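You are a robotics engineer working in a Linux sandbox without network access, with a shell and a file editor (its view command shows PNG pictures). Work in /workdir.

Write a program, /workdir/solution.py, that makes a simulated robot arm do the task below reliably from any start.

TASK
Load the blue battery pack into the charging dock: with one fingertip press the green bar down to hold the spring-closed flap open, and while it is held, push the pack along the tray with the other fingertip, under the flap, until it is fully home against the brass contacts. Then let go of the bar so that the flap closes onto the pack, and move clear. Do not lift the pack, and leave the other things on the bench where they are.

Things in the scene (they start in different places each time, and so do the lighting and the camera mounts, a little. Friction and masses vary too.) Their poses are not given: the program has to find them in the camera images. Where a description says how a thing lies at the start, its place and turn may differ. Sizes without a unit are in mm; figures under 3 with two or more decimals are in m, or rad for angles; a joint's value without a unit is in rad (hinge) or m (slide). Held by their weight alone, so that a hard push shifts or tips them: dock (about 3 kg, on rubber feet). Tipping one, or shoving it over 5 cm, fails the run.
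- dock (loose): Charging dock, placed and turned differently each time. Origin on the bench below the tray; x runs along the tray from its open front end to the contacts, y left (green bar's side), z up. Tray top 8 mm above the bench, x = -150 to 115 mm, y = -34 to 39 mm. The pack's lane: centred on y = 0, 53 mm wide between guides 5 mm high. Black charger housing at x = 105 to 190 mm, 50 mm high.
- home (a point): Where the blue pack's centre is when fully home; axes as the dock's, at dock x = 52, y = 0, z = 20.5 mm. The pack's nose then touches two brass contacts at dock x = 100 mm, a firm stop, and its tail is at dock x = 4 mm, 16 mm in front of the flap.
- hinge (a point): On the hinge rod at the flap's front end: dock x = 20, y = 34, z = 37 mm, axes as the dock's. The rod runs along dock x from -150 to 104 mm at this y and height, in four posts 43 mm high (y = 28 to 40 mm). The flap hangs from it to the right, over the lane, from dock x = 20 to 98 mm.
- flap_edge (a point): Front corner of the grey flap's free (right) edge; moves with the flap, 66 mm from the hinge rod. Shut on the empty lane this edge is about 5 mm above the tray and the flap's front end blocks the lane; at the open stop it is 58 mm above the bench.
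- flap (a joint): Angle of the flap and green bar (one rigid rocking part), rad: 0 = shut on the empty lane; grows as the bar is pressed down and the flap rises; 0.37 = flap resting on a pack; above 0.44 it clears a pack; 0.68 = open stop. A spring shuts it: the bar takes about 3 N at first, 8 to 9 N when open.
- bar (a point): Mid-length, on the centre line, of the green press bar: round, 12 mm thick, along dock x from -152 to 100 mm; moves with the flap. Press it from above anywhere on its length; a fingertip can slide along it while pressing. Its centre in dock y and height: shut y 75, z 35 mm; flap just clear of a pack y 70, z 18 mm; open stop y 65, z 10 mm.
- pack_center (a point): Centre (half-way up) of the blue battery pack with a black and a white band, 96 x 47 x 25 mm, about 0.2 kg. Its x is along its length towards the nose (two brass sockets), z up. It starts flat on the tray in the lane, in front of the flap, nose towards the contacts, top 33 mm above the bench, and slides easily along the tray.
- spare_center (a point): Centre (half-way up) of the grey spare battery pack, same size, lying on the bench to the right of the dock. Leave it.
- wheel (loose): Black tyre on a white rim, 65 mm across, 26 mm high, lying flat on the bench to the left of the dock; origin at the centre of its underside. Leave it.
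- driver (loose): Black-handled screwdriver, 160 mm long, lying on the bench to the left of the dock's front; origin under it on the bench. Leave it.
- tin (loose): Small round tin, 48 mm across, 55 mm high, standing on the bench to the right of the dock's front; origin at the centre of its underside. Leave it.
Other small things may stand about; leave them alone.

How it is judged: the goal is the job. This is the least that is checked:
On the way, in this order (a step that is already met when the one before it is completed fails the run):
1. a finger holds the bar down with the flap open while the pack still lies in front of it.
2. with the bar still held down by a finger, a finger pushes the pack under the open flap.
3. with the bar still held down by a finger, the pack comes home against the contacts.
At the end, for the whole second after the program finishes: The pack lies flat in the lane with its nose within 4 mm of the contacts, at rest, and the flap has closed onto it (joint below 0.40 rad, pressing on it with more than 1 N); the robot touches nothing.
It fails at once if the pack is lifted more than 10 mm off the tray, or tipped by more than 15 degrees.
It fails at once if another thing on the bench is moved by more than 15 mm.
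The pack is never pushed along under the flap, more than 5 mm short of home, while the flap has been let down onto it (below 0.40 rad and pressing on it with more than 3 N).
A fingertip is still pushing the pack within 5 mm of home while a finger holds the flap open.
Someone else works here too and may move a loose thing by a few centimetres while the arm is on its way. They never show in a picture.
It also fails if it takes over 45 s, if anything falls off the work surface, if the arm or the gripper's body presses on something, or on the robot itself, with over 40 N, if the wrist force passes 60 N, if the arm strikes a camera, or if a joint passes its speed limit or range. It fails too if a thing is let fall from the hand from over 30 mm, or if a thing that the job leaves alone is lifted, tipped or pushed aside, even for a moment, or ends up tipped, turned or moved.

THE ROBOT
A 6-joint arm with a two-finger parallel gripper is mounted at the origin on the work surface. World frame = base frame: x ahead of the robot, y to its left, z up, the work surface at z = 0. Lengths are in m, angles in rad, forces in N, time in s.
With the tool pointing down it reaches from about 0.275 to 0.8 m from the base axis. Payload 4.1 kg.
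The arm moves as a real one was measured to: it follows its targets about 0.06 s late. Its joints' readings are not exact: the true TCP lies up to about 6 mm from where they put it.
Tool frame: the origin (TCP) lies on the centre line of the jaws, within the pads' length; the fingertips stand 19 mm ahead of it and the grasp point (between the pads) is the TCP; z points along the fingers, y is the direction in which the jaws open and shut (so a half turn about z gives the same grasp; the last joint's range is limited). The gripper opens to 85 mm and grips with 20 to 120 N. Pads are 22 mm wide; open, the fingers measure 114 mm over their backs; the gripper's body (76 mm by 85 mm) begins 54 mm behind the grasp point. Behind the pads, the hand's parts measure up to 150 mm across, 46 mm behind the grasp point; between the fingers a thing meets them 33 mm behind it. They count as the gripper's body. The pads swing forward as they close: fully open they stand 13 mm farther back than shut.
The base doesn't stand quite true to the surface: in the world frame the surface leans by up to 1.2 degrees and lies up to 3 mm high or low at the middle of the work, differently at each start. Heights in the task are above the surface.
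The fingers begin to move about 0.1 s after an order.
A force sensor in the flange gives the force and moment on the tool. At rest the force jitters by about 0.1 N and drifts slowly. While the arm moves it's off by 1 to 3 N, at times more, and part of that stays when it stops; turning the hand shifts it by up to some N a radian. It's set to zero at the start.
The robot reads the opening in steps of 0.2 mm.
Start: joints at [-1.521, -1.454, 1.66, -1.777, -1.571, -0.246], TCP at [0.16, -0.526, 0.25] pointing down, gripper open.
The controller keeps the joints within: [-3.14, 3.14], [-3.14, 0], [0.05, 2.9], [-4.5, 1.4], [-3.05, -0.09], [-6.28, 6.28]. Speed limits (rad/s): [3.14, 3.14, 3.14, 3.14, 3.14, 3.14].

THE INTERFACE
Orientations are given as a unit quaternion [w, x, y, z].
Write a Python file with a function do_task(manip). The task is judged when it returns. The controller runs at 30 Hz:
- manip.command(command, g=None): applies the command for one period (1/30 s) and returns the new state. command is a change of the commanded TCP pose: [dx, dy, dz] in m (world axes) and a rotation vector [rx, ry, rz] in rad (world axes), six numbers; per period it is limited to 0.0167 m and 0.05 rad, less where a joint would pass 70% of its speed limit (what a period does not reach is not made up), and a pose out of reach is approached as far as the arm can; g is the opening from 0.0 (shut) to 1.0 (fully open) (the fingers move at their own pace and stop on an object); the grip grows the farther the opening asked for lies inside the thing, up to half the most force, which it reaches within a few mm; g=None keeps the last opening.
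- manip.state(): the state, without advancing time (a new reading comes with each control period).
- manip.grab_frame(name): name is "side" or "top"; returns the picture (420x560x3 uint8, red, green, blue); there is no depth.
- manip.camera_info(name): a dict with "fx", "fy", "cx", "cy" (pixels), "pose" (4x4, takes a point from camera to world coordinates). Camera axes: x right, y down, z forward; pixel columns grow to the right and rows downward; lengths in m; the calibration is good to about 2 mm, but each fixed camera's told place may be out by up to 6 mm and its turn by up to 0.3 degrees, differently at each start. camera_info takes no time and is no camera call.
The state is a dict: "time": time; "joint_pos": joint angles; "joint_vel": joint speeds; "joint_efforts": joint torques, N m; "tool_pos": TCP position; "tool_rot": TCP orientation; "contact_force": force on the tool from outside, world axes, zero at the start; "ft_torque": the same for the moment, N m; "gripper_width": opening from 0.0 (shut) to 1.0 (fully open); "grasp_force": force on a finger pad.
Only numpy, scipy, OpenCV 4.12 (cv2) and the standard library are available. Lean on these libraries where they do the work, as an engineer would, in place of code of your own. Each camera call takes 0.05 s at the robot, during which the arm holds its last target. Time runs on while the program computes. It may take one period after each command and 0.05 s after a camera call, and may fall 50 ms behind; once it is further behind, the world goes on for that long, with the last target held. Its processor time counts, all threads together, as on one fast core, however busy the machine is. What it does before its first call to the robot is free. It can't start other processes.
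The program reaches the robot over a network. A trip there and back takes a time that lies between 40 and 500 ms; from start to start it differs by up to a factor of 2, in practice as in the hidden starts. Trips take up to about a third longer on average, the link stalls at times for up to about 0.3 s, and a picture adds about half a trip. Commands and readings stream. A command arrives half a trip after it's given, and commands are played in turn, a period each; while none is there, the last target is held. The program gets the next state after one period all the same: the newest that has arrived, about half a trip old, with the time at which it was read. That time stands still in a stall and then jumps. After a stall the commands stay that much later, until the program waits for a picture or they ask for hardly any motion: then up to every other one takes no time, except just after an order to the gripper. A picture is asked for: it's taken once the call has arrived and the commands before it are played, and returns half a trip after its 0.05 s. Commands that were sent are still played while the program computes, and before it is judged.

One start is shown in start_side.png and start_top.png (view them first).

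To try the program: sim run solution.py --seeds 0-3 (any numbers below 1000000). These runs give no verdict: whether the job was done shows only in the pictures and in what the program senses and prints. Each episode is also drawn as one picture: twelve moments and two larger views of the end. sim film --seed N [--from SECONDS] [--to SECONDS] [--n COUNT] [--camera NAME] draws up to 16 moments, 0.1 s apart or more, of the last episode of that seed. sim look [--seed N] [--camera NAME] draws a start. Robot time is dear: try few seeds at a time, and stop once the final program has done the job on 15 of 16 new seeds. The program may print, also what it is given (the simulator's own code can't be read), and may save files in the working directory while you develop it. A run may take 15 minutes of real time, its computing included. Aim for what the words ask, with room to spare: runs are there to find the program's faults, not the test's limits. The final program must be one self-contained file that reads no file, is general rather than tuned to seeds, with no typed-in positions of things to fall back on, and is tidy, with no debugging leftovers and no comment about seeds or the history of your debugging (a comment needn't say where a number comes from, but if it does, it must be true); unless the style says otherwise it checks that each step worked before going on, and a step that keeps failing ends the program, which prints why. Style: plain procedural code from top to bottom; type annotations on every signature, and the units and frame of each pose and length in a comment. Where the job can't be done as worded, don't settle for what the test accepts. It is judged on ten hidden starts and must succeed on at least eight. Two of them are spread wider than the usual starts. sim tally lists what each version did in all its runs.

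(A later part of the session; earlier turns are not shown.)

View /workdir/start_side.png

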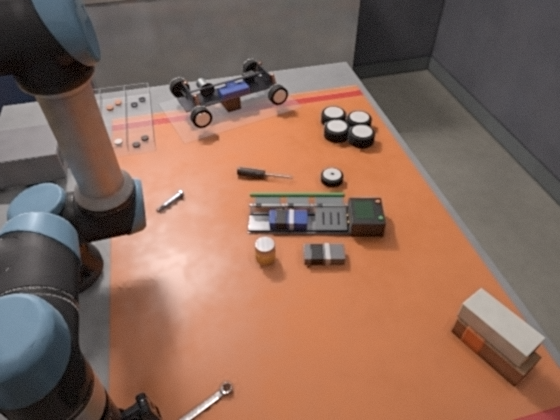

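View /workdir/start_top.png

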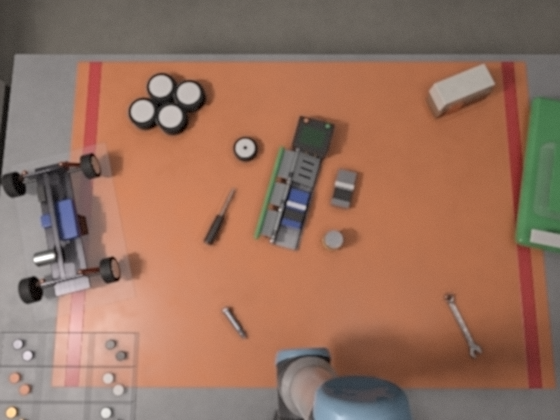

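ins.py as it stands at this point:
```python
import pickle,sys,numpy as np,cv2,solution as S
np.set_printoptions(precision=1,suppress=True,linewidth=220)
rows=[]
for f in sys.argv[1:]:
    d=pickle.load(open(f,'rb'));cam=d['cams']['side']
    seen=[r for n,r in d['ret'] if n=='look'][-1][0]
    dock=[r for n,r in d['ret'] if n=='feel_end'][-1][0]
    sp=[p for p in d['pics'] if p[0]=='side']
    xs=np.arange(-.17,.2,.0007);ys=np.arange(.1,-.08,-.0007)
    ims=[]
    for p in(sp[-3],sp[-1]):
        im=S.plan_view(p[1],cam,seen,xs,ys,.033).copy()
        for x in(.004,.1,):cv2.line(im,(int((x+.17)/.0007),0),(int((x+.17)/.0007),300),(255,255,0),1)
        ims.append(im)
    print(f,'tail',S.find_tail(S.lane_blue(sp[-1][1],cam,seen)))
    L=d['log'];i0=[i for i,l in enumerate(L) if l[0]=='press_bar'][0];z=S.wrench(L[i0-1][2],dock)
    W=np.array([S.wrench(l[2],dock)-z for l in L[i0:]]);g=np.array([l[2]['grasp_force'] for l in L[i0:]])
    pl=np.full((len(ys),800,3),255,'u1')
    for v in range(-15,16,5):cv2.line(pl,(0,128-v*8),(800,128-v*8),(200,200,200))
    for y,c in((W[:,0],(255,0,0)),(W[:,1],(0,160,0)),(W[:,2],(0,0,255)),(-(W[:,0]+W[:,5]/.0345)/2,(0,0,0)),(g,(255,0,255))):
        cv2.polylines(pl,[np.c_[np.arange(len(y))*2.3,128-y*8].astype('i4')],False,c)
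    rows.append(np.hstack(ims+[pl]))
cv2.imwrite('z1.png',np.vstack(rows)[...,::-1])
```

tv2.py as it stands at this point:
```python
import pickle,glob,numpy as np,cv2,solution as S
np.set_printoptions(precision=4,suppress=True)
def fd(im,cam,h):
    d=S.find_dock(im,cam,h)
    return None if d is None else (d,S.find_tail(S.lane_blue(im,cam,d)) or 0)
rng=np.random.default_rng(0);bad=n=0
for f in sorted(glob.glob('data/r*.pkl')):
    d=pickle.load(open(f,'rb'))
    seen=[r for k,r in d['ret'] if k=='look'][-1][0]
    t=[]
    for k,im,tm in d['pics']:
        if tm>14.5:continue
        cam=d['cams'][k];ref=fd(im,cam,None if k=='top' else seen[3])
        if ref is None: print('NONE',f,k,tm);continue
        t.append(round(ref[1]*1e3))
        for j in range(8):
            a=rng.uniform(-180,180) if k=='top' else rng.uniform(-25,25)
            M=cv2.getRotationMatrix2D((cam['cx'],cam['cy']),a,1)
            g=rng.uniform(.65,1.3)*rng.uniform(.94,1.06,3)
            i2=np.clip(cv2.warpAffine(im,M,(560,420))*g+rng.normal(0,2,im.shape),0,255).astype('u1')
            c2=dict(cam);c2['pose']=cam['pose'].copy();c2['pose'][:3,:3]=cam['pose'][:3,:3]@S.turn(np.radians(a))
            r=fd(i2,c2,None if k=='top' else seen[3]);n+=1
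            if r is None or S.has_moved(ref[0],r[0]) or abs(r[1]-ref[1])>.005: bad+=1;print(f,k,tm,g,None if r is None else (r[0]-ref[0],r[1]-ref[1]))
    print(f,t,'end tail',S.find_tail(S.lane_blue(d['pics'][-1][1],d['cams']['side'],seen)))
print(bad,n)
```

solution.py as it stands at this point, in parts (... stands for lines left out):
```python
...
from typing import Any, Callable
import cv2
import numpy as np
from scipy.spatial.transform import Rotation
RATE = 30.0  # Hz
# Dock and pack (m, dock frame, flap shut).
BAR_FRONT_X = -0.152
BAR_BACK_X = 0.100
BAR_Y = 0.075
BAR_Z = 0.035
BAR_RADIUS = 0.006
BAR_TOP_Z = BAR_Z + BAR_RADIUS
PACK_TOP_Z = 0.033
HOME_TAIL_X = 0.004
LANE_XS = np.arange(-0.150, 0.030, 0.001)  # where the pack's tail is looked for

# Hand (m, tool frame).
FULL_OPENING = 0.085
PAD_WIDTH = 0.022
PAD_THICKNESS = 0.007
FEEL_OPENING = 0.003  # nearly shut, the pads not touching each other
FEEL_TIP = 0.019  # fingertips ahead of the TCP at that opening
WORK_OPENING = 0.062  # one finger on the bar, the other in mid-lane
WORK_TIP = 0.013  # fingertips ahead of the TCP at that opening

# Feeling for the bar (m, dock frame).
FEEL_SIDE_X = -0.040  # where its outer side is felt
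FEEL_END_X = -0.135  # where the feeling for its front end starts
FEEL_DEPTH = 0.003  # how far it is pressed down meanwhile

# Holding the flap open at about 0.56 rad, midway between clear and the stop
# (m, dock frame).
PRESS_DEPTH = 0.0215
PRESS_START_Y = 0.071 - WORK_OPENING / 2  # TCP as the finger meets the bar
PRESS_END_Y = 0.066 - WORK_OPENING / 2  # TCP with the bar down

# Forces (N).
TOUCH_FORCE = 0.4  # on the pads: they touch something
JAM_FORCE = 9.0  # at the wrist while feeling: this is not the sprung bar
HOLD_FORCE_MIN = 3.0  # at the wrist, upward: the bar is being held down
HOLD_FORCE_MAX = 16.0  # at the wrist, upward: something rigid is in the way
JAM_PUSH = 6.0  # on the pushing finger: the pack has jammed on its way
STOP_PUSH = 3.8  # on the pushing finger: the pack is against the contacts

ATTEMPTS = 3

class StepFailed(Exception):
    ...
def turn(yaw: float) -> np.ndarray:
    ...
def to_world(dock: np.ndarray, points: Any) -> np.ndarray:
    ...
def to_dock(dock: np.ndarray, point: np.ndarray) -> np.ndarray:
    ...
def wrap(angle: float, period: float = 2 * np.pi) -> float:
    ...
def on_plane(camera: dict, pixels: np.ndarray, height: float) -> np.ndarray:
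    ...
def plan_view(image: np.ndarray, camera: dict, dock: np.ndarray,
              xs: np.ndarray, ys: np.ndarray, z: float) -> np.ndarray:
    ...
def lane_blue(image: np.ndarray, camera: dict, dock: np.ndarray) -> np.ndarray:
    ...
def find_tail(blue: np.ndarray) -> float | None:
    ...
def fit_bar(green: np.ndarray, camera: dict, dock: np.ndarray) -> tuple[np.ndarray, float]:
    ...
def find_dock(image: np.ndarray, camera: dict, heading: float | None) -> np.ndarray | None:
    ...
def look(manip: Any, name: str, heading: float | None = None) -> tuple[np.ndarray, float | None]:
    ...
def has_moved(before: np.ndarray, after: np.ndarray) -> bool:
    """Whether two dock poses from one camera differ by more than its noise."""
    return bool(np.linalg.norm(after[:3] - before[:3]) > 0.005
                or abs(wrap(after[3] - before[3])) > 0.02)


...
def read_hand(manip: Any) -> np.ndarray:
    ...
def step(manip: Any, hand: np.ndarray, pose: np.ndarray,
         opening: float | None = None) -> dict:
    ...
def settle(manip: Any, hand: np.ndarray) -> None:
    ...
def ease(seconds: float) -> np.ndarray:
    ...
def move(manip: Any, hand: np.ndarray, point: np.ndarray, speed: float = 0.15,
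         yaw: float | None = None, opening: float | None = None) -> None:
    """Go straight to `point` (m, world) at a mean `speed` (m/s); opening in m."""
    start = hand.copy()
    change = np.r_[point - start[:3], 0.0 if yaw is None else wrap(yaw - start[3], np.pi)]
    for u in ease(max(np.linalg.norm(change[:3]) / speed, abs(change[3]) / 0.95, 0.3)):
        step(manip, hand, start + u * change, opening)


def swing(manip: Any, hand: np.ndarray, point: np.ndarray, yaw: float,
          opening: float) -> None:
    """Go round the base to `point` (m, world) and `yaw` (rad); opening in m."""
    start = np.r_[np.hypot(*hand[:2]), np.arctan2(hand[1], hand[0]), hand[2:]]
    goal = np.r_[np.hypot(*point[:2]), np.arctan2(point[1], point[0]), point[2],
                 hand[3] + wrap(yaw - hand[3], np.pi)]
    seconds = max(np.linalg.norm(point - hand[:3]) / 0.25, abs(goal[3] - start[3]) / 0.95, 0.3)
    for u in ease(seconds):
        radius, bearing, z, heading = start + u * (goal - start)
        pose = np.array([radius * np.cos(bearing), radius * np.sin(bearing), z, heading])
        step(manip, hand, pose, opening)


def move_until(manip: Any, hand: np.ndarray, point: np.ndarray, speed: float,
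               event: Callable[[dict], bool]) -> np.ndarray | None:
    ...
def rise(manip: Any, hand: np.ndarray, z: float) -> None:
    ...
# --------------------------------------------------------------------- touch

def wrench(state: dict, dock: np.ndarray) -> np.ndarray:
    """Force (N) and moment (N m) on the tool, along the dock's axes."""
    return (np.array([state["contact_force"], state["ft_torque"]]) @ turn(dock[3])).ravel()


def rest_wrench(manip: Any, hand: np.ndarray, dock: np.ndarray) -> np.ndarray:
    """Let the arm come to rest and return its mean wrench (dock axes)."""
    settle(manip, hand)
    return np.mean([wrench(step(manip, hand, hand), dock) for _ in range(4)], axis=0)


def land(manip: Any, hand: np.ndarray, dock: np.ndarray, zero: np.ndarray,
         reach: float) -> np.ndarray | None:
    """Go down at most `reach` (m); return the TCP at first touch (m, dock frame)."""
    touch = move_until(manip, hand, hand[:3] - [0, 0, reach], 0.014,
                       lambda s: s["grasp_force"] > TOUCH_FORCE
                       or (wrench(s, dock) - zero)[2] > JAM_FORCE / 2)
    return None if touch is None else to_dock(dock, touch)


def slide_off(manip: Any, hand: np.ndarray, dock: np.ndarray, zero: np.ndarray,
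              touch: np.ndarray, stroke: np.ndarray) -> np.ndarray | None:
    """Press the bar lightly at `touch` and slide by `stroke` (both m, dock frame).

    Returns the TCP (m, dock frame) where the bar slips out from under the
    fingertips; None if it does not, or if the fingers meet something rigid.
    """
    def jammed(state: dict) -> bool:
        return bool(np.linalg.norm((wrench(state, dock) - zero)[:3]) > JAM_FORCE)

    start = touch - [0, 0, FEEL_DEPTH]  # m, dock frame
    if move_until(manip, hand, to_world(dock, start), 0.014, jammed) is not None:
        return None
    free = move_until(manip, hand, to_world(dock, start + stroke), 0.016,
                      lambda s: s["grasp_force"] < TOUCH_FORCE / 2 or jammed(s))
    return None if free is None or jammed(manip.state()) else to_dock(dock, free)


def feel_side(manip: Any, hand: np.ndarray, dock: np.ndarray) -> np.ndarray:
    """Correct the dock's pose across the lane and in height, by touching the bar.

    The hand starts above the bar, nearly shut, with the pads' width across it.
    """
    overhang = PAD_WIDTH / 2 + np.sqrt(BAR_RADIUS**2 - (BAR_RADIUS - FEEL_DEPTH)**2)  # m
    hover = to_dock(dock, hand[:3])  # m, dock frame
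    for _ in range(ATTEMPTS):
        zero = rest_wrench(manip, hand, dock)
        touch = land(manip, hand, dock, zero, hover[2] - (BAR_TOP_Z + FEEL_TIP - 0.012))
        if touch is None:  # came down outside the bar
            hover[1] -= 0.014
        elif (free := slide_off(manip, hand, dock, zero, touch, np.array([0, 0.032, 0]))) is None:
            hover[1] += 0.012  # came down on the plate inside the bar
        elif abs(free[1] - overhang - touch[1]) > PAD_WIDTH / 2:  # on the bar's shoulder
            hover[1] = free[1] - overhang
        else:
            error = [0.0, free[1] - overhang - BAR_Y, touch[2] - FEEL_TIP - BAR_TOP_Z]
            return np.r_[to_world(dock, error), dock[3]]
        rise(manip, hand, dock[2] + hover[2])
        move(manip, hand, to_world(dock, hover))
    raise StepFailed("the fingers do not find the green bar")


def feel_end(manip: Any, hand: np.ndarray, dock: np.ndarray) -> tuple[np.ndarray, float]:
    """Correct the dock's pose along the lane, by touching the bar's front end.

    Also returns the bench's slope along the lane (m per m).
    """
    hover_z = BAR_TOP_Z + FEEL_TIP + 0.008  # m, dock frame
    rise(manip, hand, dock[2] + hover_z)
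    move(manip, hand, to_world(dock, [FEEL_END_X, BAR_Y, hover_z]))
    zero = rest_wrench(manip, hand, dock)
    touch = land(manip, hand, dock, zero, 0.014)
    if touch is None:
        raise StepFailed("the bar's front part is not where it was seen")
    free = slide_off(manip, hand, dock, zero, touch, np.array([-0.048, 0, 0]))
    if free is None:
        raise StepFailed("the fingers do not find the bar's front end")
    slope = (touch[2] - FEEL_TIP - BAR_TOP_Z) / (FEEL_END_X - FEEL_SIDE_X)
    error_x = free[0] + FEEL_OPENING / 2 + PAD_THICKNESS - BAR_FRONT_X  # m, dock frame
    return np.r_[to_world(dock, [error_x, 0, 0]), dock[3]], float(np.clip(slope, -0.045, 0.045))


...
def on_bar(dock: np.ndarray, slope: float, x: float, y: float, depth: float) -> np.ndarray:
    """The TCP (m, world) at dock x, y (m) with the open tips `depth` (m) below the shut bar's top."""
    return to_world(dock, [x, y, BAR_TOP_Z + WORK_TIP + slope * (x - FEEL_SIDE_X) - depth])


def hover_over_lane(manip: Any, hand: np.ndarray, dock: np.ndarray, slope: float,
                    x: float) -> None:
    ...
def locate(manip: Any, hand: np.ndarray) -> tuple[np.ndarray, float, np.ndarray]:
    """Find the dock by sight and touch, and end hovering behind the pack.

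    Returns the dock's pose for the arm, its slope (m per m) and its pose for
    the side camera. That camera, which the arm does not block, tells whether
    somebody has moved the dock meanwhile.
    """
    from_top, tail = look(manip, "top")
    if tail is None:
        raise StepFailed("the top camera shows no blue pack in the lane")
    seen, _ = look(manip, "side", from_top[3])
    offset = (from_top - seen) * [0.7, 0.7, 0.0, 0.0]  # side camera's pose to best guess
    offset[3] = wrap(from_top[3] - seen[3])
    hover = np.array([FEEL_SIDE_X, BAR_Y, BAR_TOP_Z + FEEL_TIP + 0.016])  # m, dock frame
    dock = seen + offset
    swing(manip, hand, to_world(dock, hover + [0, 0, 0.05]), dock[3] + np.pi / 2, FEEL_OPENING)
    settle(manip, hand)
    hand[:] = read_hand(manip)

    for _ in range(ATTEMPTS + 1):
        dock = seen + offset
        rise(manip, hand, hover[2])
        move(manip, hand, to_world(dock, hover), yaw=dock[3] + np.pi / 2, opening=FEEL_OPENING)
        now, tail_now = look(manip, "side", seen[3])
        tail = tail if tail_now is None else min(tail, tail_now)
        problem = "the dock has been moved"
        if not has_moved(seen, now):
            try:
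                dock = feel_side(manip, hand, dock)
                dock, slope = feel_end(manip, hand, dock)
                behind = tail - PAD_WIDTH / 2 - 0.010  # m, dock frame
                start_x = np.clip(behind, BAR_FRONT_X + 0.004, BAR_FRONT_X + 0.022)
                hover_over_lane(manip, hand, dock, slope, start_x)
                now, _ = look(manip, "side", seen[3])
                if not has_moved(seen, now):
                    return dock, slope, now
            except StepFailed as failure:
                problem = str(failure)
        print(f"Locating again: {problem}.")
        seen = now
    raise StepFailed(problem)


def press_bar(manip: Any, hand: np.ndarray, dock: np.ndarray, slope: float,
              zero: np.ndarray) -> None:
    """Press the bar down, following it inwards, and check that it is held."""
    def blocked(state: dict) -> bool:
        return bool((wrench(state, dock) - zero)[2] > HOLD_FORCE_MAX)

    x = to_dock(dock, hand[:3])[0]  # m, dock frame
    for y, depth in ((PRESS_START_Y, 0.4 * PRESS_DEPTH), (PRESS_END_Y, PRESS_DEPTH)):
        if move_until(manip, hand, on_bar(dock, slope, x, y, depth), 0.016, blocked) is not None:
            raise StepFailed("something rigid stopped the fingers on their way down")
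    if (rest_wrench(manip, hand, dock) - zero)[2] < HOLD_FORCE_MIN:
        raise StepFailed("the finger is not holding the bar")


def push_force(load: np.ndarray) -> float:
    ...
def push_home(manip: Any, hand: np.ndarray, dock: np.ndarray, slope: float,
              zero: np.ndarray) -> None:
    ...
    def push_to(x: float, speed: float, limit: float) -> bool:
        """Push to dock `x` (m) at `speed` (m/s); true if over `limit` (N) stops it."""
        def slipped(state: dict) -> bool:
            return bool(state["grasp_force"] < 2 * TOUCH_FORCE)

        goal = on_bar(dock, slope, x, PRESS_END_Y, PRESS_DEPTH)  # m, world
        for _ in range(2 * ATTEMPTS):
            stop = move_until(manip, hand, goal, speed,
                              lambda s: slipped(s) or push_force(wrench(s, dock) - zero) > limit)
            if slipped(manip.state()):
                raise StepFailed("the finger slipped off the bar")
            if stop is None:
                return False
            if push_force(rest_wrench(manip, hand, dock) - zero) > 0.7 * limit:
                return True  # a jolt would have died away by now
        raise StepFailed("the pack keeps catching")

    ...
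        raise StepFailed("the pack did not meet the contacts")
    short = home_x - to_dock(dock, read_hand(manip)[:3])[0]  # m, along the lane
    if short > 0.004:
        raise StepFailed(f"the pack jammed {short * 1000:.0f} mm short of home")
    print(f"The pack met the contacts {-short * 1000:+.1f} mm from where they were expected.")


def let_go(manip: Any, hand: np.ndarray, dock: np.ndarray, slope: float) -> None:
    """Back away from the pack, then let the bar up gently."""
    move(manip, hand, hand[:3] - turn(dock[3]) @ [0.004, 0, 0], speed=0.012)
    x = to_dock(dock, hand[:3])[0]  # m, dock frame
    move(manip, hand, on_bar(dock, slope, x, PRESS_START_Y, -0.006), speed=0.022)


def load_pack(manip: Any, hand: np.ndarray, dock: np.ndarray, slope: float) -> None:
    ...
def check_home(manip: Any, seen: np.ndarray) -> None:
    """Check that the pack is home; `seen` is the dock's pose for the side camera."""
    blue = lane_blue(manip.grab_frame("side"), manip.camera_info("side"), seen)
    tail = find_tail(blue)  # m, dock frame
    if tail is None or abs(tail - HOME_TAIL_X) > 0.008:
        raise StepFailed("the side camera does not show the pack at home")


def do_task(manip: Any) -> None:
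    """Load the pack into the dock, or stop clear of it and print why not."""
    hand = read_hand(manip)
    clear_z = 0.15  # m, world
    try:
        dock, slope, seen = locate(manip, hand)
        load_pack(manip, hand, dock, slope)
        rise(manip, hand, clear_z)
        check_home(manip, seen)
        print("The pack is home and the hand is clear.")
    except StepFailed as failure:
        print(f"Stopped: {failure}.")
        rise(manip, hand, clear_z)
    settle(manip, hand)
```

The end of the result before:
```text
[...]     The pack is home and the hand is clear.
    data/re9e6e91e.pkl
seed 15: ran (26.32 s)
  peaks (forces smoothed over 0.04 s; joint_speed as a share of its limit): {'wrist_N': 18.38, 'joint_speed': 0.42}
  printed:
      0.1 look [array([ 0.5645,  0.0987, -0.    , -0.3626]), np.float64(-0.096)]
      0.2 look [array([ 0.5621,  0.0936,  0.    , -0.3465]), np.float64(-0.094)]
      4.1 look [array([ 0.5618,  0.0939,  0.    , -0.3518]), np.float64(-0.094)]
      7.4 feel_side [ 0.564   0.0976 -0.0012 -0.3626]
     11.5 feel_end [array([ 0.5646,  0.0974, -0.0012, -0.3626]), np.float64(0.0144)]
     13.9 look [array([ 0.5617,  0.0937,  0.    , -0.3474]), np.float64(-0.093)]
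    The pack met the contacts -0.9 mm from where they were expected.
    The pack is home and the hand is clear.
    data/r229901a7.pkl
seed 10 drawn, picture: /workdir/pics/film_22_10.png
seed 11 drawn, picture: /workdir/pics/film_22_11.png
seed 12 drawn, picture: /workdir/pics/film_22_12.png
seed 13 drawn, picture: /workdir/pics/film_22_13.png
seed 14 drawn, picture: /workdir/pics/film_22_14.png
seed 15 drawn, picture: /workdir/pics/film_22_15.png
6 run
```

```bash
cd /workdir; cat > dif.py <<'E'
import pickle,sys,numpy as np,cv2,solution as S
rows=[]
for f in sys.argv[1:]:
    d=pickle.load(open(f,'rb'));cam=d['cams']['side']
    seen=[r for n,r in d['ret'] if n=='look'][-1][0]
    sp=[p for p in d['pics'] if p[0]=='side']
    xs=np.arange(-.28,.24,.0011);ys=np.arange(.25,-.22,-.0011)
    a,b=[S.plan_view(p[1],cam,seen,xs,ys,.033) for p in(sp[0],sp[-1])]
    rows.append(np.hstack([b,np.clip(cv2.absdiff(a,b)*2.,0,255).astype('u1')]))
if len(rows)%2:rows.append(rows[-1]*0)
cv2.imwrite('z1.png',np.vstack([np.hstack(rows[i:i+2]) for i in range(0,len(rows),2)])[...,::-1])
E
python3 dif.py data/r4de15417.pkl data/r2af7222f.pkl data/r8af58807.pkl data/r30bd7b43.pkl data/re9e6e91e.pkl data/r229901a7.pkl
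mk(){ cat solution.py wrap.txt > $1; cat >> $1; }
mk fa.py <<'E'
# dock appears to move by 35 mm / 6 deg during the swing; later one false jam
_l=look;_c=[0]
def look(m,*a):
    d,t=_l(m,*a);_c[0]+=1
    if _c[0]<=2:d=d+[.02,-.03,0,.1]
    return d,t
_p=push_force;_j=[0]
_ph=push_home
def push_home(m,hand,dock,slope,zero):
    _j[0]+=1
    if _j[0]==1:
        move_until(m,hand,on_bar(dock,slope,-.05,PRESS_END_Y,PRESS_DEPTH),.03,lambda s:False)
        raise StepFailed('injected')
    return _ph(m,hand,dock,slope,zero)
E
for p in "fb.py .021" "fc.py -.019"; do set -- $p; mk $1 <<E
_l=look
def look(m,*a):
    d,t=_l(m,*a)
    return d+np.r_[turn(d[3])@[.008*np.sign($2),$2,0],0],t
E
done
sim run fa.py --seeds 10; sim run fb.py --seeds 10; sim run fc.py --seeds 10
```

View /workdir/z1.png

```text
seed 10: ran (31.45 s)
  peaks (forces smoothed over 0.04 s; joint_speed as a share of its limit): {'wrist_N': 20.49, 'joint_speed': 0.42}
  printed:
      0.1 look [array([ 0.5639, -0.0459, -0.    , -0.2857]), np.float64(-0.096)]
      0.2 look [array([ 0.5632, -0.0347, -0.    , -0.2865]), np.float64(-0.094)]
      3.8 look [array([ 0.5637, -0.0349,  0.    , -0.2875]), np.float64(-0.094)]
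    Locating again: the dock has been moved.
      4.5 look [array([ 0.5628, -0.0347,  0.    , -0.287 ]), np.float64(-0.093)]
      5.9 land [-0.04    0.0749  0.0602]
      7.1 slide_off [-0.0398  0.0897  0.0574]
      7.1 feel_side [ 0.5638 -0.0442  0.0002 -0.2868]
      9.1 land [-0.135   0.0749  0.0598]
     10.9 slide_off [-0.1592  0.0748  0.0569]
     10.9 feel_end [array([ 0.565 , -0.0445,  0.0002, -0.2868]), np.float64(0.0026)]
     13.4 look [array([ 0.564 , -0.0351, -0.    , -0.2862]), np.float64(-0.098)]
     15.7 press_bar None
    Backing off: injected.
     20.1 let_go None
     23.4 press_bar None
    The pack met the contacts -0.2 mm from where they were expected.
     27.6 push_home None
     29.2 let_go None
    The pack is home and the hand is clear.
    data/r4de15417.pkl
seed 10 drawn, picture: /workdir/pics/film_23_10.png
1 run
seed 10: ran (28.45 s)
  peaks (forces smoothed over 0.04 s; joint_speed as a share of its limit): {'wrist_N': 15.36, 'joint_speed': 0.47}
  printed:
      0.1 look [array([ 0.5639, -0.0459, -0.    , -0.2857]), np.float64(-0.096)]
      0.2 look [array([ 0.5632, -0.0347, -0.    , -0.2865]), np.float64(-0.094)]
      3.9 look [array([ 0.5617, -0.035 ,  0.    , -0.2929]), np.float64(-0.093)]
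      6.1 land None
      8.2 land [-0.0399  0.0609  0.0602]
      9.0 slide_off [-0.0397  0.0687  0.0575]
      9.0 feel_side [ 0.5709 -0.0462  0.0002 -0.2857]
     10.9 land [-0.135   0.0749  0.0597]
     13.3 slide_off [-0.1666  0.0748  0.0569]
     13.3 feel_end [array([ 0.5651, -0.0445,  0.0002, -0.2857]), np.float64(0.0032)]
     15.8 look [array([ 0.5638, -0.0349, -0.    , -0.287 ]), np.float64(-0.098)]
     18.2 press_bar None
    The pack met the contacts -0.4 mm from where they were expected.
     24.4 push_home None
     26.1 let_go None
    Stopped: the side camera does not show the pack at home.
    data/r4de15417.pkl
seed 10 drawn, picture: /workdir/pics/film_24_10.png
1 run
seed 10: ran (28.15 s)
  peaks (forces smoothed over 0.04 s; joint_speed as a share of its limit): {'wrist_N': 16.09, 'joint_speed': 0.42}
  printed:
      0.1 look [array([ 0.5639, -0.0459, -0.    , -0.2857]), np.float64(-0.096)]
      0.2 look [array([ 0.5632, -0.0347, -0.    , -0.2865]), np.float64(-0.094)]
      3.8 look [array([ 0.5631, -0.0347, -0.    , -0.287 ]), np.float64(-0.095)]
      5.5 land [-0.04    0.0749  0.0556]
      5.6 slide_off None
      7.8 land [-0.0399  0.0869  0.0598]
      9.4 slide_off [-0.0398  0.1092  0.057 ]
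      9.4 feel_side [ 0.5557 -0.0412 -0.0002 -0.2857]
     11.4 land [-0.1349  0.0749  0.0597]
     12.7 slide_off [-0.1513  0.0749  0.0568]
     12.7 feel_end [array([ 0.5646, -0.0438, -0.0002, -0.2857]), np.float64(0.0029)]
     15.2 look [array([ 0.5639, -0.0349, -0.    , -0.2863]), np.float64(-0.098)]
     17.5 press_bar None
    The pack met the contacts +0.3 mm from where they were expected.
     24.1 push_home None
     25.8 let_go None
    The pack is home and the hand is clear.
    data/r4de15417.pkl
seed 10 drawn, picture: /workdir/pics/film_25_10.png
1 run
```

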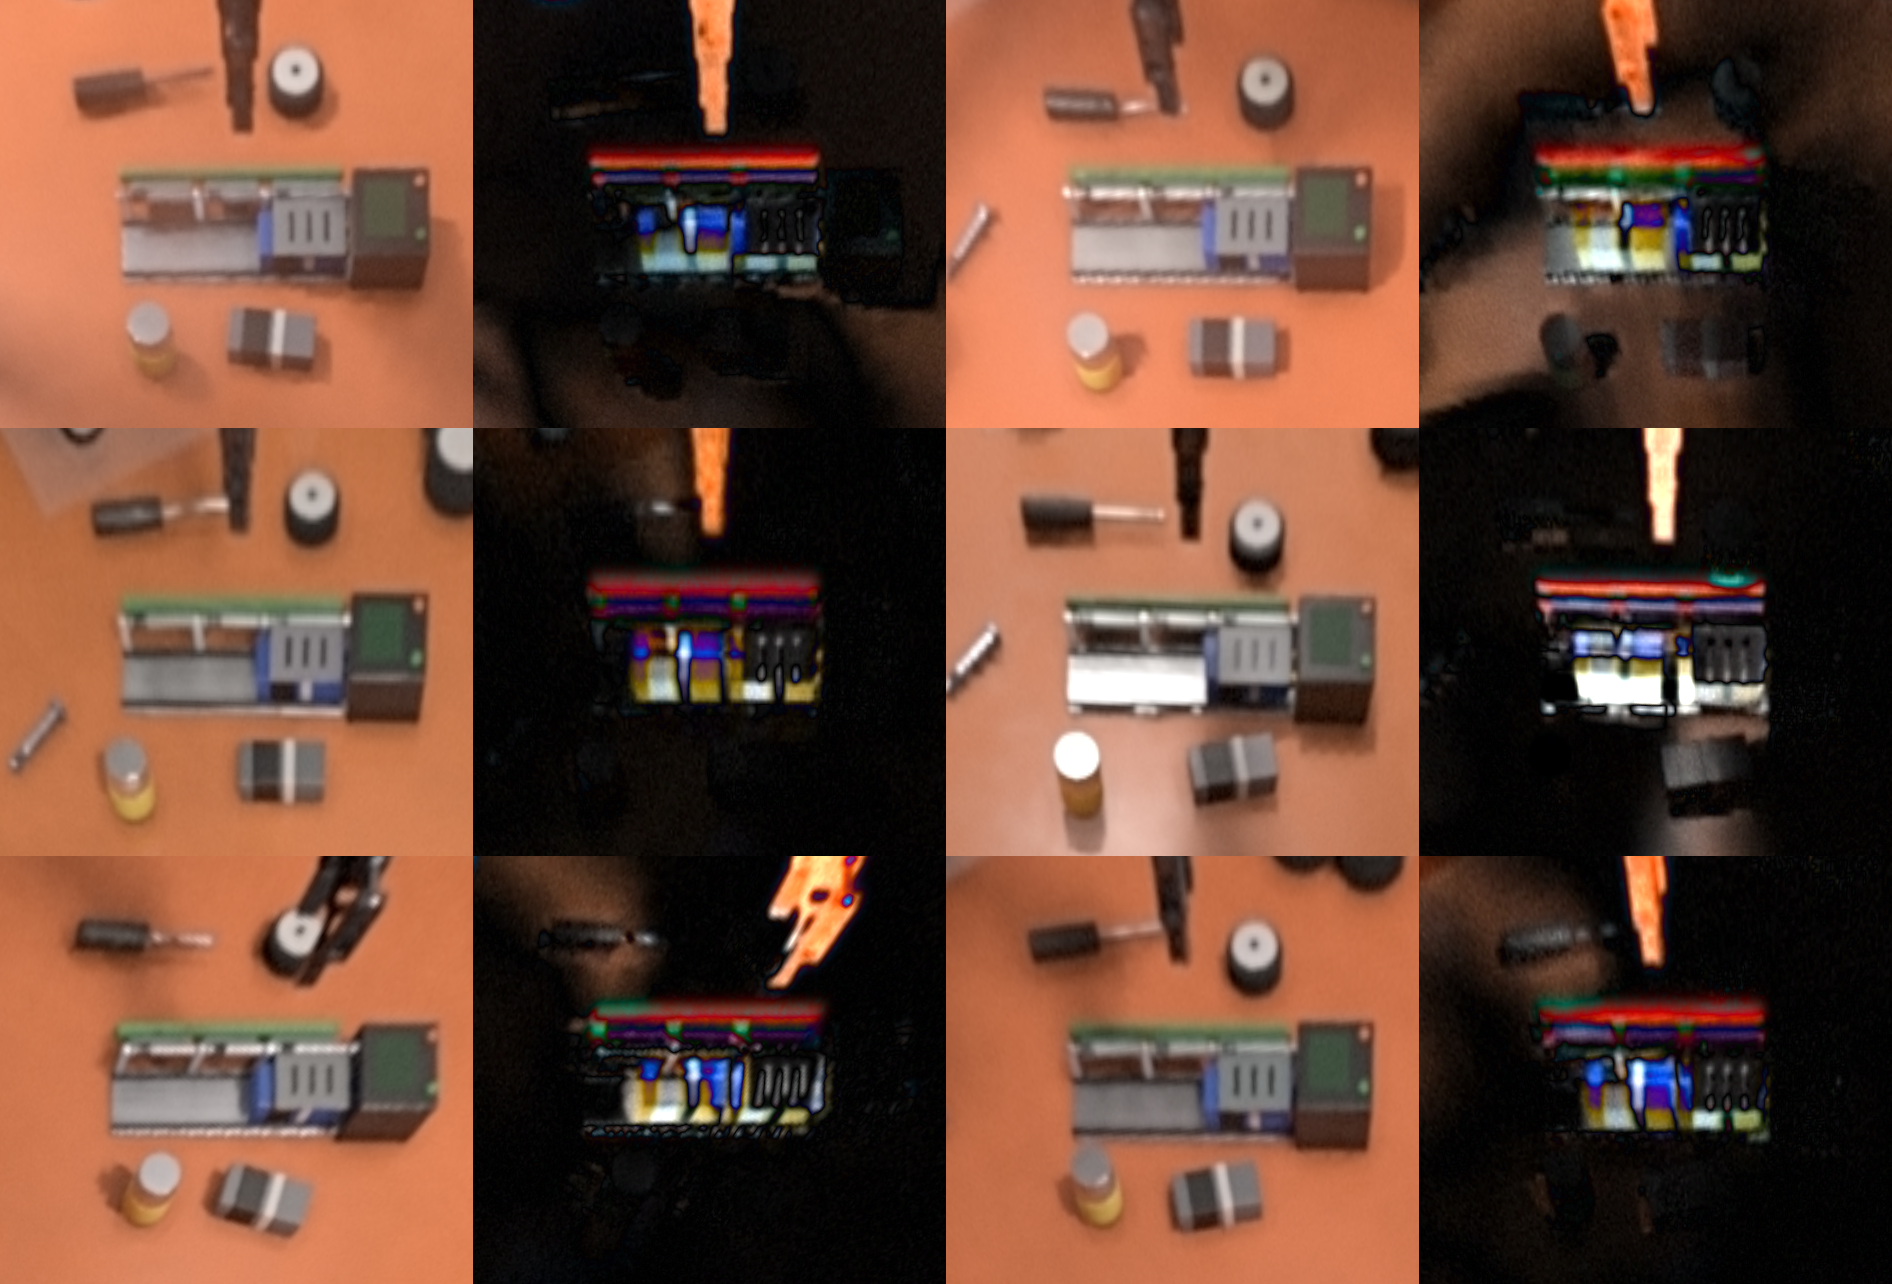

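```bash
cd /workdir; python3 - <<'E'
s=open('solution.py').read()
def rep(a,b):
    global s
    assert s.count(a)==1,a
    s=s.replace(a,b)
rep('''    touch = move_until(manip, hand, hand[:3] - [0, 0, reach], 0.014,
                       lambda s: s["grasp_force"] > TOUCH_FORCE
                       or (wrench(s, dock) - zero)[2] > JAM_FORCE / 2)
''','''    def touched(state: dict) -> bool:
        upward = (wrench(state, dock) - zero)[2]  # N
        return bool(state["grasp_force"] > TOUCH_FORCE or upward > JAM_FORCE / 2)

    touch = move_until(manip, hand, hand[:3] - [0, 0, reach], FEEL_SPEED, touched)  # m, world
''')
rep('''    start = touch - [0, 0, FEEL_DEPTH]  # m, dock frame
    if move_until(manip, hand, to_world(dock, start), 0.014, jammed) is not None:
        return None
    free = move_until(manip, hand, to_world(dock, start + stroke), 0.016,
                      lambda s: s["grasp_force"] < TOUCH_FORCE / 2 or jammed(s))
''','''    def ended(state: dict) -> bool:
        return pads_free(state) or jammed(state)

    start = touch - [0, 0, FEEL_DEPTH]  # m, dock frame
    if move_until(manip, hand, to_world(dock, start), FEEL_SPEED, jammed) is not None:
        return None
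    free = move_until(manip, hand, to_world(dock, start + stroke), FEEL_SPEED, ended)  # m, world
''')
rep('''def rest_wrench(''','''def pads_free(state: dict) -> bool:
    """Whether the finger pads touch nothing."""
    return bool(state["grasp_force"] < TOUCH_FORCE / 2)


def rest_wrench(''')
rep("FEEL_DEPTH = 0.003  # how far it is pressed down meanwhile\n","FEEL_DEPTH = 0.003  # how far it is pressed down meanwhile\nFEEL_SPEED = 0.015  # m/s\n")
rep("""0.016, blocked) is not None:""","""FEEL_SPEED, blocked) is not None:""")
rep("""        if move_until(manip, hand, on_bar(dock, slope, x, y, depth), FEEL""","""        point = on_bar(dock, slope, x, y, depth)  # m, world
        if move_until(manip, hand, point, FEEL""")
rep('''        def slipped(state: dict) -> bool:
            return bool(state["grasp_force"] < 2 * TOUCH_FORCE)
''','''        def stopped(state: dict) -> bool:
            return pads_free(state) or push_force(wrench(state, dock) - zero) > limit
''')
rep('''            stop = move_until(manip, hand, goal, speed,
                              lambda s: slipped(s) or push_force(wrench(s, dock) - zero) > limit)
            if slipped(manip.state()):
''','''            stop = move_until(manip, hand, goal, speed, stopped)  # m, world
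            if pads_free(manip.state()) or (wrench(manip.state(), dock) - zero)[2] < 0:
''')
s=s.replace("if pads_free(manip.state()) or (wrench(manip.state(), dock) - zero)[2] < 0:","if pads_free(manip.state()):")
a=s.index("def let_go");b=s.index("def do_task")
s=s[:a]+'''def let_go(manip: Any, hand: np.ndarray, dock: np.ndarray, slope: float) -> float:
    """Back away from the pack, then let the bar up gently.

    Returns how far below its shut height (m) the bar stopped following the finger.
    """
    move(manip, hand, hand[:3] - turn(dock[3]) @ [0.004, 0, 0], speed=0.012)
    x = to_dock(dock, hand[:3])[0]  # m, dock frame
    above = on_bar(dock, slope, x, PRESS_START_Y, -0.006)  # m, world
    free = move_until(manip, hand, above, FEEL_SPEED, pads_free)  # m, world
    move(manip, hand, above, speed=0.05)
    return 0.0 if free is None else float(above[2] - 0.006 - free[2])


def load_pack(manip: Any, hand: np.ndarray, dock: np.ndarray, slope: float) -> None:
    """Open the flap and push the pack home; try once more if that fails."""
    for _ in range(2):
        zero = rest_wrench(manip, hand, dock)
        try:
            press_bar(manip, hand, dock, slope, zero)
            push_home(manip, hand, dock, slope, zero)
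            return
        except StepFailed as failure:
            problem = str(failure)
            print(f"Backing off: {problem}.")
            let_go(manip, hand, dock, slope)
            x = max(to_dock(dock, hand[:3])[0] - 0.006, BAR_FRONT_X)  # m, dock frame
            hover_over_lane(manip, hand, dock, slope, x)
    raise StepFailed(problem)


def close_flap(manip: Any, hand: np.ndarray, dock: np.ndarray, slope: float) -> None:
    """Let go of the bar and check that the flap comes to rest on the pack."""
    depth = let_go(manip, hand, dock, slope)  # m, below the shut bar
    print(f"The bar came to rest {depth * 1000:.1f} mm below its shut height.")
    if abs(depth - ON_PACK_DEPTH) > 0.003:
        raise StepFailed("the flap did not come to rest on the pack")


def check_home(manip: Any, seen: np.ndarray) -> None:
    """Check roughly that the pack is still home; `seen` is the side camera's dock pose."""
    blue = lane_blue(manip.grab_frame("side"), manip.camera_info("side"), seen)
    tail = find_tail(blue)  # m, dock frame
    if tail is None or abs(tail - HOME_TAIL_X) > 0.010:
        raise StepFailed("the side camera does not show the pack at home")


'''+s[b:]
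rep("        load_pack(manip, hand, dock, slope)\n","        load_pack(manip, hand, dock, slope)\n        close_flap(manip, hand, dock, slope)\n")
rep("PACK_TOP_Z = 0.033\n","ON_PACK_DEPTH = 0.0147  # the bar's drop with the flap resting on a pack\nPACK_TOP_Z = 0.033\n")
rep('''    """The TCP (m, world) at dock x, y (m) with the open tips `depth` (m) below the shut bar's top."""''','''    """The TCP (m, world) at dock x, y (m), the open tips `depth` (m) below the shut bar's top."""''')
rep('''    offset = (from_top - seen) * [0.7, 0.7, 0.0, 0.0]  # side camera's pose to best guess
''','''    # From the side camera's pose to the best guess (m and rad, world).
    offset = (from_top - seen) * [0.7, 0.7, 0.0, 0.0]
''')
rep("            error = [0.0, free[1] - overhang - BAR_Y, touch[2] - FEEL_TIP - BAR_TOP_Z]\n            return np.r_[to_world(dock, error), dock[3]]",
"            error_y = free[1] - overhang - BAR_Y  # m, dock frame\n            error_z = touch[2] - FEEL_TIP - BAR_TOP_Z  # m, dock frame\n            return np.r_[to_world(dock, [0.0, error_y, error_z]), dock[3]]")
rep('''        touch = land(manip, hand, dock, zero, hover[2] - (BAR_TOP_Z + FEEL_TIP - 0.012))
''','''        touch = land(manip, hand, dock, zero, reach)  # m, dock frame
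''')
rep('''    hover = to_dock(dock, hand[:3])  # m, dock frame
''','''    hover = to_dock(dock, hand[:3])  # m, dock frame
    reach = hover[2] - (BAR_TOP_Z + FEEL_TIP - 0.012)  # m, downwards
    stroke = np.array([0, 0.032, 0])  # m, dock frame
''')
rep("touch, np.array([0, 0.032, 0])))","touch, stroke))")
rep("zero, 0.014)\n","zero, 0.014)  # m, dock frame\n")
rep("np.array([-0.048, 0, 0]))\n","np.array([-0.048, 0, 0]))  # m, dock frame\n")
rep("BAR_FRONT_X + 0.022)\n","BAR_FRONT_X + 0.022)  # m, dock\n")
rep("    start = np.r_[np.hypot","    # Radius (m), bearing (rad), height (m) and yaw (rad) about the world's z axis.\n    start = np.r_[np.hypot")
rep("    start = hand.copy()\n","    start = hand.copy()  # pose, world\n")
rep("    hand = read_hand(manip)\n    clear_z","    hand = read_hand(manip)  # pose, world\n    clear_z")
open('solution.py','w').write(s)
E
awk 'length>100' solution.py; grep -n lambda solution.py; python3 -m pyflakes solution.py 2>&1 | head; sim run solution.py --seeds 100-103
```

```text
171:    segments.sort(key=lambda ends: abs(np.linalg.norm(ends[1] - ends[0]) - length))
seed 100: ran (27.79 s)
  peaks (forces smoothed over 0.04 s; joint_speed as a share of its limit): {'wrist_N': 17.86, 'joint_speed': 0.42}
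  printed:
    The pack met the contacts -2.8 mm from where they were expected.
    The bar came to rest 15.0 mm below its shut height.
    The pack is home and the hand is clear.
seed 101: ran (25.9 s)
  peaks (forces smoothed over 0.04 s; joint_speed as a share of its limit): {'wrist_N': 17.19, 'joint_speed': 0.46}
  printed:
    The pack met the contacts -0.4 mm from where they were expected.
    The bar came to rest 14.9 mm below its shut height.
    The pack is home and the hand is clear.
seed 102: ran (25.37 s)
  peaks (forces smoothed over 0.04 s; joint_speed as a share of its limit): {'wrist_N': 15.88, 'joint_speed': 0.42}
  printed:
    The pack met the contacts -0.8 mm from where they were expected.
    The bar came to rest 15.1 mm below its shut height.
    The pack is home and the hand is clear.
seed 103: ran (23.9 s)
  peaks (forces smoothed over 0.04 s; joint_speed as a share of its limit): {'wrist_N': 16.75, 'joint_speed': 0.45}
  printed:
    The pack met the contacts -0.3 mm from where they were expected.
    The bar came to rest 14.5 mm below its shut height.
    The pack is home and the hand is clear.
seed 100 drawn, picture: /workdir/pics/film_29_100.png
seed 101 drawn, picture: /workdir/pics/film_29_101.png
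seed 102 drawn, picture: /workdir/pics/film_29_102.png
seed 103 drawn, picture: /workdir/pics/film_29_103.png
4 run
```

```bash
cd /workdir; python3 - <<'E'
s=open('solution.py').read()
a='''    segments.sort(key=lambda ends: abs(np.linalg.norm(ends[1] - ends[0]) - length))
    best, best_score = None, 0.0
    for ends in segments[:8]:
'''
assert a in s
s=s.replace(a,'''    misfit = [abs(np.linalg.norm(ends[1] - ends[0]) - length) for ends in segments]  # m
    best, best_score = None, 0.0
    for ends in np.array(segments)[np.argsort(misfit)[:8]]:
''')
open('solution.py','w').write(s)
E
python3 tv2.py | tail -1; cat solution.py wrap.txt > dev.py; sim run dev.py --seeds 100 | tee o.txt; f=$(grep -o 'data/r.*pkl' o.txt); python3 ins.py $f; python3 - $f <<'E'
import pickle,sys,numpy as np,solution as S
np.set_printoptions(precision=2,suppress=True,linewidth=220)
d=pickle.load(open(sys.argv[1],'rb'));L=d['log']
dock=[r for n,r in d['ret'] if n=='feel_end'][-1][0]
for i in range(3,len(L)-3):
    if (L[i][2]['grasp_force']>.2)!=(L[i-1][2]['grasp_force']>.2):
        for l in L[i-3:i+2]:print(l[0],l[2]['time'],S.to_dock(dock,l[2]['tool_pos'])*1e3,'%.2f'%l[2]['grasp_force'],l[2]['contact_force'])
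        print()
E
```

View /workdir/z1.png

```text
10 408
seed 100: ran (27.89 s)
  peaks (forces smoothed over 0.04 s; joint_speed as a share of its limit): {'wrist_N': 17.86, 'joint_speed': 0.42}
  printed:
      0.1 look [array([ 0.6501, -0.0068, -0.    , -0.3662]), np.float64(-0.085)]
      0.2 look [array([ 0.6472, -0.0067,  0.    , -0.3564]), np.float64(-0.084)]
      4.0 look [array([ 0.6468, -0.0065,  0.    , -0.3581]), np.float64(-0.083)]
      5.8 land [-0.0399  0.0749  0.0542]
      6.4 slide_off None
      8.6 land [-0.0399  0.0869  0.0571]
     10.2 slide_off [-0.0397  0.1067  0.0544]
     10.2 feel_side [ 0.6548  0.0077 -0.0029 -0.3662]
     12.1 land [-0.1349  0.0749  0.0592]
     13.9 slide_off [-0.1576  0.0748  0.0564]
     13.9 feel_end [array([ 0.6575,  0.0066, -0.0029, -0.3662]), np.float64(0.0085)]
     16.4 look [array([ 0.6493, -0.004 ,  0.    , -0.3762]), np.float64(-0.085)]
     18.8 press_bar None
    The pack met the contacts -2.8 mm from where they were expected.
     24.2 push_home None
     25.5 let_go 0.014959766408228985
    The bar came to rest 15.0 mm below its shut height.
    The pack is home and the hand is clear.
    data/r5b204314.pkl
seed 100 drawn, picture: /workdir/pics/film_30_100.png
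1 run
data/r5b204314.pkl tail 0.0010000000000001397
land 5.6917 [-42.85  59.4   58.38] 0.00 [-1.65 -0.31  0.31]
land 5.7333 [-42.85  59.38  57.75] 0.00 [-1.59  0.19  0.63]
land 5.7667 [-42.85  59.37  57.22] 0.01 [-1.99  0.23  0.06]
land 5.7917 [-42.83  59.41  56.89] 1.10 [-2.35  0.34  3.43]
slide_off 5.8333 [-42.79  59.43  56.38] 1.20 [-2.78  0.49  3.73]

feel_side 6.4333 [-41.86  64.68  54.7 ] 3.29 [ 0.46 -7.31  3.25]
feel_side 6.4583 [-41.92  64.93  54.9 ] 3.18 [ 1.65 -7.07  2.42]
feel_side 6.4917 [-42.04  64.97  55.85] 2.79 [ 1.18 -6.65  1.9 ]
feel_side 6.5333 [-42.41  65.12  58.46] 0.00 [-2.22  0.54 -1.26]
feel_side 6.5667 [-42.82  65.46  61.59] 0.00 [-2.33 -0.15 -0.53]

land 8.4917 [-42.84  71.38  61.34] 0.00 [-1.46  0.2   0.31]
land 8.5333 [-42.85  71.4   60.75] 0.00 [-1.48  0.29  0.56]
land 8.5667 [-42.84  71.39  60.24] 0.00 [-1.7   0.07  0.49]
land 8.6 [-42.82  71.4   59.76] 1.36 [-2.09  0.51  3.02]
slide_off 8.6333 [-42.79  71.44  59.36] 1.42 [-2.68  0.72  3.4 ]

slide_off 10.0583 [-42.6   89.76  57.28] 0.84 [-2.12 -0.51  2.38]
slide_off 10.1 [-42.62  90.41  57.26] 0.78 [-2.07 -0.03  2.14]
slide_off 10.1333 [-42.62  90.94  57.27] 0.78 [-2.11 -0.33  2.25]
slide_off 10.1667 [-42.65  91.45  57.23] 0.00 [-1.96 -0.09 -0.26]
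feel_end 10.2 [-42.73  91.96  57.14] 0.00 [-2.32  0.33 -0.27]

land 12.0333 [-137.83   74.87   60.36] 0.00 [-1.86  0.3   0.16]
land 12.0667 [-137.86   74.86   59.83] 0.00 [-1.72  0.39  0.4 ]
land 12.0917 [-137.84   74.88   59.49] 0.00 [-1.83  0.05  0.15]
land 12.1333 [-137.84   74.89   58.89] 1.37 [-2.31  0.44  3.21]
slide_off 12.1583 [-137.8    74.92   58.57] 1.41 [-2.77  0.32  3.54]

slide_off 13.8 [-159.18   74.81   56.49] 0.92 [-0.32 -0.    2.72]
slide_off 13.8333 [-159.72   74.8    56.48] 0.83 [-0.75  0.32  2.8 ]
slide_off 13.8667 [-160.28   74.81   56.42] 0.38 [-1.02  0.04  1.32]
slide_off 13.8917 [-160.72   74.8    56.36] 0.08 [-1.03  0.45  0.45]
 13.9333 [-161.42   74.76   56.27] 0.00 [-1.21  0.56  0.04]

press_bar 17.0 [-129.96   39.89   54.09] 0.00 [-2.71  3.74  0.84]
press_bar 17.025 [-129.93   39.87   53.75] 0.00 [-2.67  3.85  0.87]
press_bar 17.0667 [-129.95   39.89   53.09] 0.00 [-3.34  3.7   0.47]
press_bar 17.1 [-129.92   39.88   52.61] 1.39 [-3.52  4.04  3.65]
press_bar 17.1333 [-129.9    39.94   52.19] 1.41 [-3.7   4.39  3.96]

let_go 25.025 [-12.33  36.17  38.18] 2.25 [1.   6.25 4.91]
let_go 25.0583 [-12.38  36.26  38.6 ] 2.08 [1.41 6.13 4.15]
let_go 25.1 [-12.45  36.33  39.18] 0.82 [-1.25  4.78  1.89]
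let_go 25.125 [-12.63  36.24  39.36] 0.19 [-2.55  4.09  0.09]
let_go 25.1583 [-12.82  36.17  39.6 ] 0.00 [-2.89  4.19 -0.04]
```

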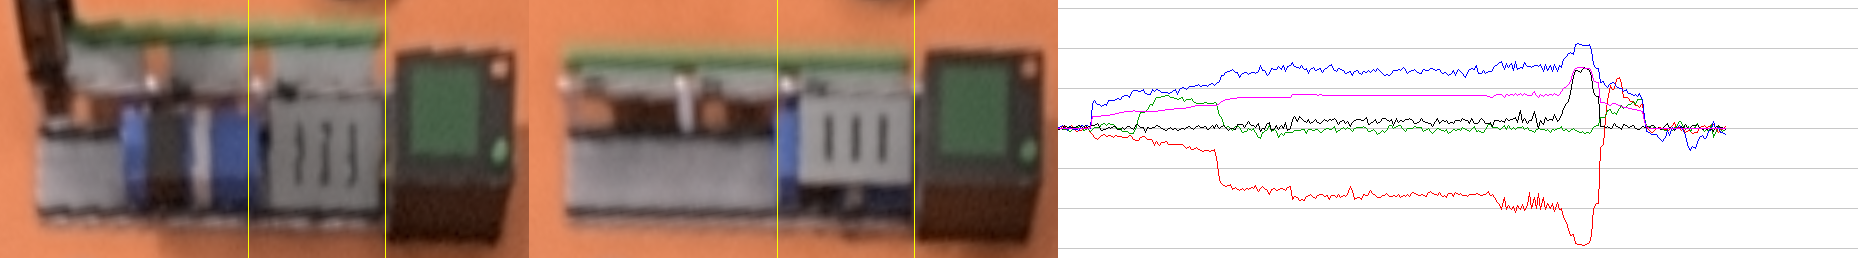

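```bash
cd /workdir; python3 - <<'E'
import pickle,glob,numpy as np
for f in sorted(glob.glob('data/r*.pkl')):
    d=pickle.load(open(f,'rb'));L=d['log'];o=[]
    for i,l in enumerate(L):
        if l[0]=='land' and L[i-1][0]!='land': z=np.mean([k[2]['contact_force'] for k in L[i-4:i]],0)
        if l[0]=='slide_off':
            if L[i-1][0]!='slide_off':o.append([])
            o[-1].append(l[2]['contact_force']-z)
    print(f,[(round(np.hypot(*np.array(a)[:,:2].T).max(),1).item(),round(np.array(a)[:,2].max(),1).item()) for a in o],[round(r[1]*1e3-91.2,1).item() for n,r in d['ret'] if n=='slide_off' and r is not None and r[0]>-.1])
s=open('solution.py').read()
def rep(a,b):
    global s
    assert s.count(a)==1,a
    s=s.replace(a,b)
rep("JAM_FORCE = 9.0  # at the wrist while feeling: this is not the sprung bar\n","RIGID_UP = 7.0  # at the wrist while feeling, upward: this is not the sprung bar\nRIGID_SIDEWAYS = 5.0  # at the wrist while feeling, sideways: the fingers have caught\n")
rep("upward > JAM_FORCE / 2","upward > RIGID_UP")
rep("        return bool(np.linalg.norm((wrench(state, dock) - zero)[:3]) > JAM_FORCE)","        load = wrench(state, dock) - zero\n        return bool(np.hypot(*load[:2]) > RIGID_SIDEWAYS or load[2] > RIGID_UP)")
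rep('''"""Correct the dock's pose across the lane and in height, by touching the bar.
''','''"""Find a point on top of the bar (m, world) by sliding off its outer side.
''')
rep('''            error_y = free[1] - overhang - BAR_Y  # m, dock frame
            error_z = touch[2] - FEEL_TIP - BAR_TOP_Z  # m, dock frame
            return np.r_[to_world(dock, [0.0, error_y, error_z]), dock[3]]
''','''            return to_world(dock, [touch[0], free[1] - overhang, touch[2] - FEEL_TIP])
''')
rep('''                dock = feel_side(manip, hand, dock)
''','''                bar_top = feel_side(manip, hand, dock)  # m, world
                seen = now = look(manip, "side", seen[3])[0]
                dock = seen + offset
                _, y, z = to_dock(dock, bar_top)  # m, dock frame
                dock[:3] = to_world(dock, [0.0, y - BAR_Y, z - BAR_TOP_Z])
''')
rep('''    hover = np.array([FEEL_SIDE_X, BAR_Y, BAR_TOP_Z + FEEL_TIP + 0.016])  # m, dock frame
''','''    # Aim a little outside the bar, where a miss touches nothing (m, dock frame).
    hover = np.array([FEEL_SIDE_X, BAR_Y + 0.004, BAR_TOP_Z + FEEL_TIP + 0.016])
''')
rep("before[3])) > 0.02)","before[3])) > 0.015)")
open('solution.py','w').write(s)
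E
python3 tv2.py | grep -v 'end tail'
```

```text
data/r229901a7.pkl [(3.9, 3.6), (3.4, 3.8)] [0.5]
data/r2af7222f.pkl [(3.4, 3.0), (3.3, 3.9)] [3.0]
data/r30bd7b43.pkl [(3.4, 3.4), (3.8, 3.6)] [-3.4]
data/r4a4fc379.pkl [(3.7, 3.4), (3.2, 3.3)] [-3.6]
data/r4de15417.pkl [(4.5, 9.4), (3.4, 3.8), (3.3, 3.8)] [18.0]
data/r5b204314.pkl [(8.7, 3.7), (3.6, 3.4), (3.2, 3.7)] [15.5]
data/r6d43e8c6.pkl [(3.2, 3.5), (3.1, 3.6)] [5.4]
data/r8af58807.pkl [(3.8, 3.5), (3.5, 3.7)] [-1.9]
data/r8c1d9e5d.pkl [(3.7, 3.3), (3.6, 3.9)] [2.8]
data/r91b91023.pkl [(3.7, 3.1), (4.0, 3.6)] [-4.0]
data/rbba0c674.pkl [(3.7, 3.2), (3.5, 3.6)] [-2.0]
data/rc7e6ceb3.pkl [(3.6, 3.7), (3.3, 3.4)] [-0.5]
data/re8a0caa9.pkl [(3.4, 3.2), (3.3, 3.7)] [-1.0]
data/re9e6e91e.pkl [(3.4, 3.1), (3.0, 3.3)] [-0.9]
data/r30bd7b43.pkl side 13.2083 [1.2041 1.2841 1.1735] (array([-0.0054,  0.0023,  0.    , -0.0071]), 0.0050000000000000044)
data/r4a4fc379.pkl side 0.25 [1.2797 1.2282 1.1996] (array([-0.0041, -0.0017,  0.    , -0.0021]), 0.0050000000000000044)
data/r4a4fc379.pkl side 3.9417 [1.2422 1.2714 1.1656] (array([-0.0061, -0.0016,  0.    ,  0.0001]), 0.006000000000000005)
data/r4a4fc379.pkl side 3.9417 [1.2902 1.1776 1.3073] (array([-0.0059, -0.0032,  0.    , -0.0001]), 0.006000000000000005)
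data/r4a4fc379.pkl side 12.5583 [1.295  1.2741 1.2414] (array([-0.0058, -0.0012, -0.    , -0.0045]), 0.0050000000000000044)
data/r8c1d9e5d.pkl side 13.0167 [0.6892 0.692  0.6713] None
data/r91b91023.pkl side 0.225 [1.1661 1.2997 1.1988] (array([ 0.0034,  0.0028,  0.    , -0.033 ]), -0.0010000000000000009)
data/r91b91023.pkl side 0.225 [0.865  0.9041 0.817 ] (array([-0.0031,  0.0026,  0.    , -0.0058]), 0.09499999999999995)
data/r91b91023.pkl side 0.225 [1.2793 1.2543 1.233 ] (array([ 0.0012,  0.0009,  0.    , -0.018 ]), 0.0)
data/r91b91023.pkl side 3.8583 [1.25   1.3215 1.2547] (array([ 0.0112, -0.0003, -0.    , -0.036 ]), -0.007000000000000006)
data/r91b91023.pkl side 13.225 [0.7533 0.8236 0.7459] None
11 432
```

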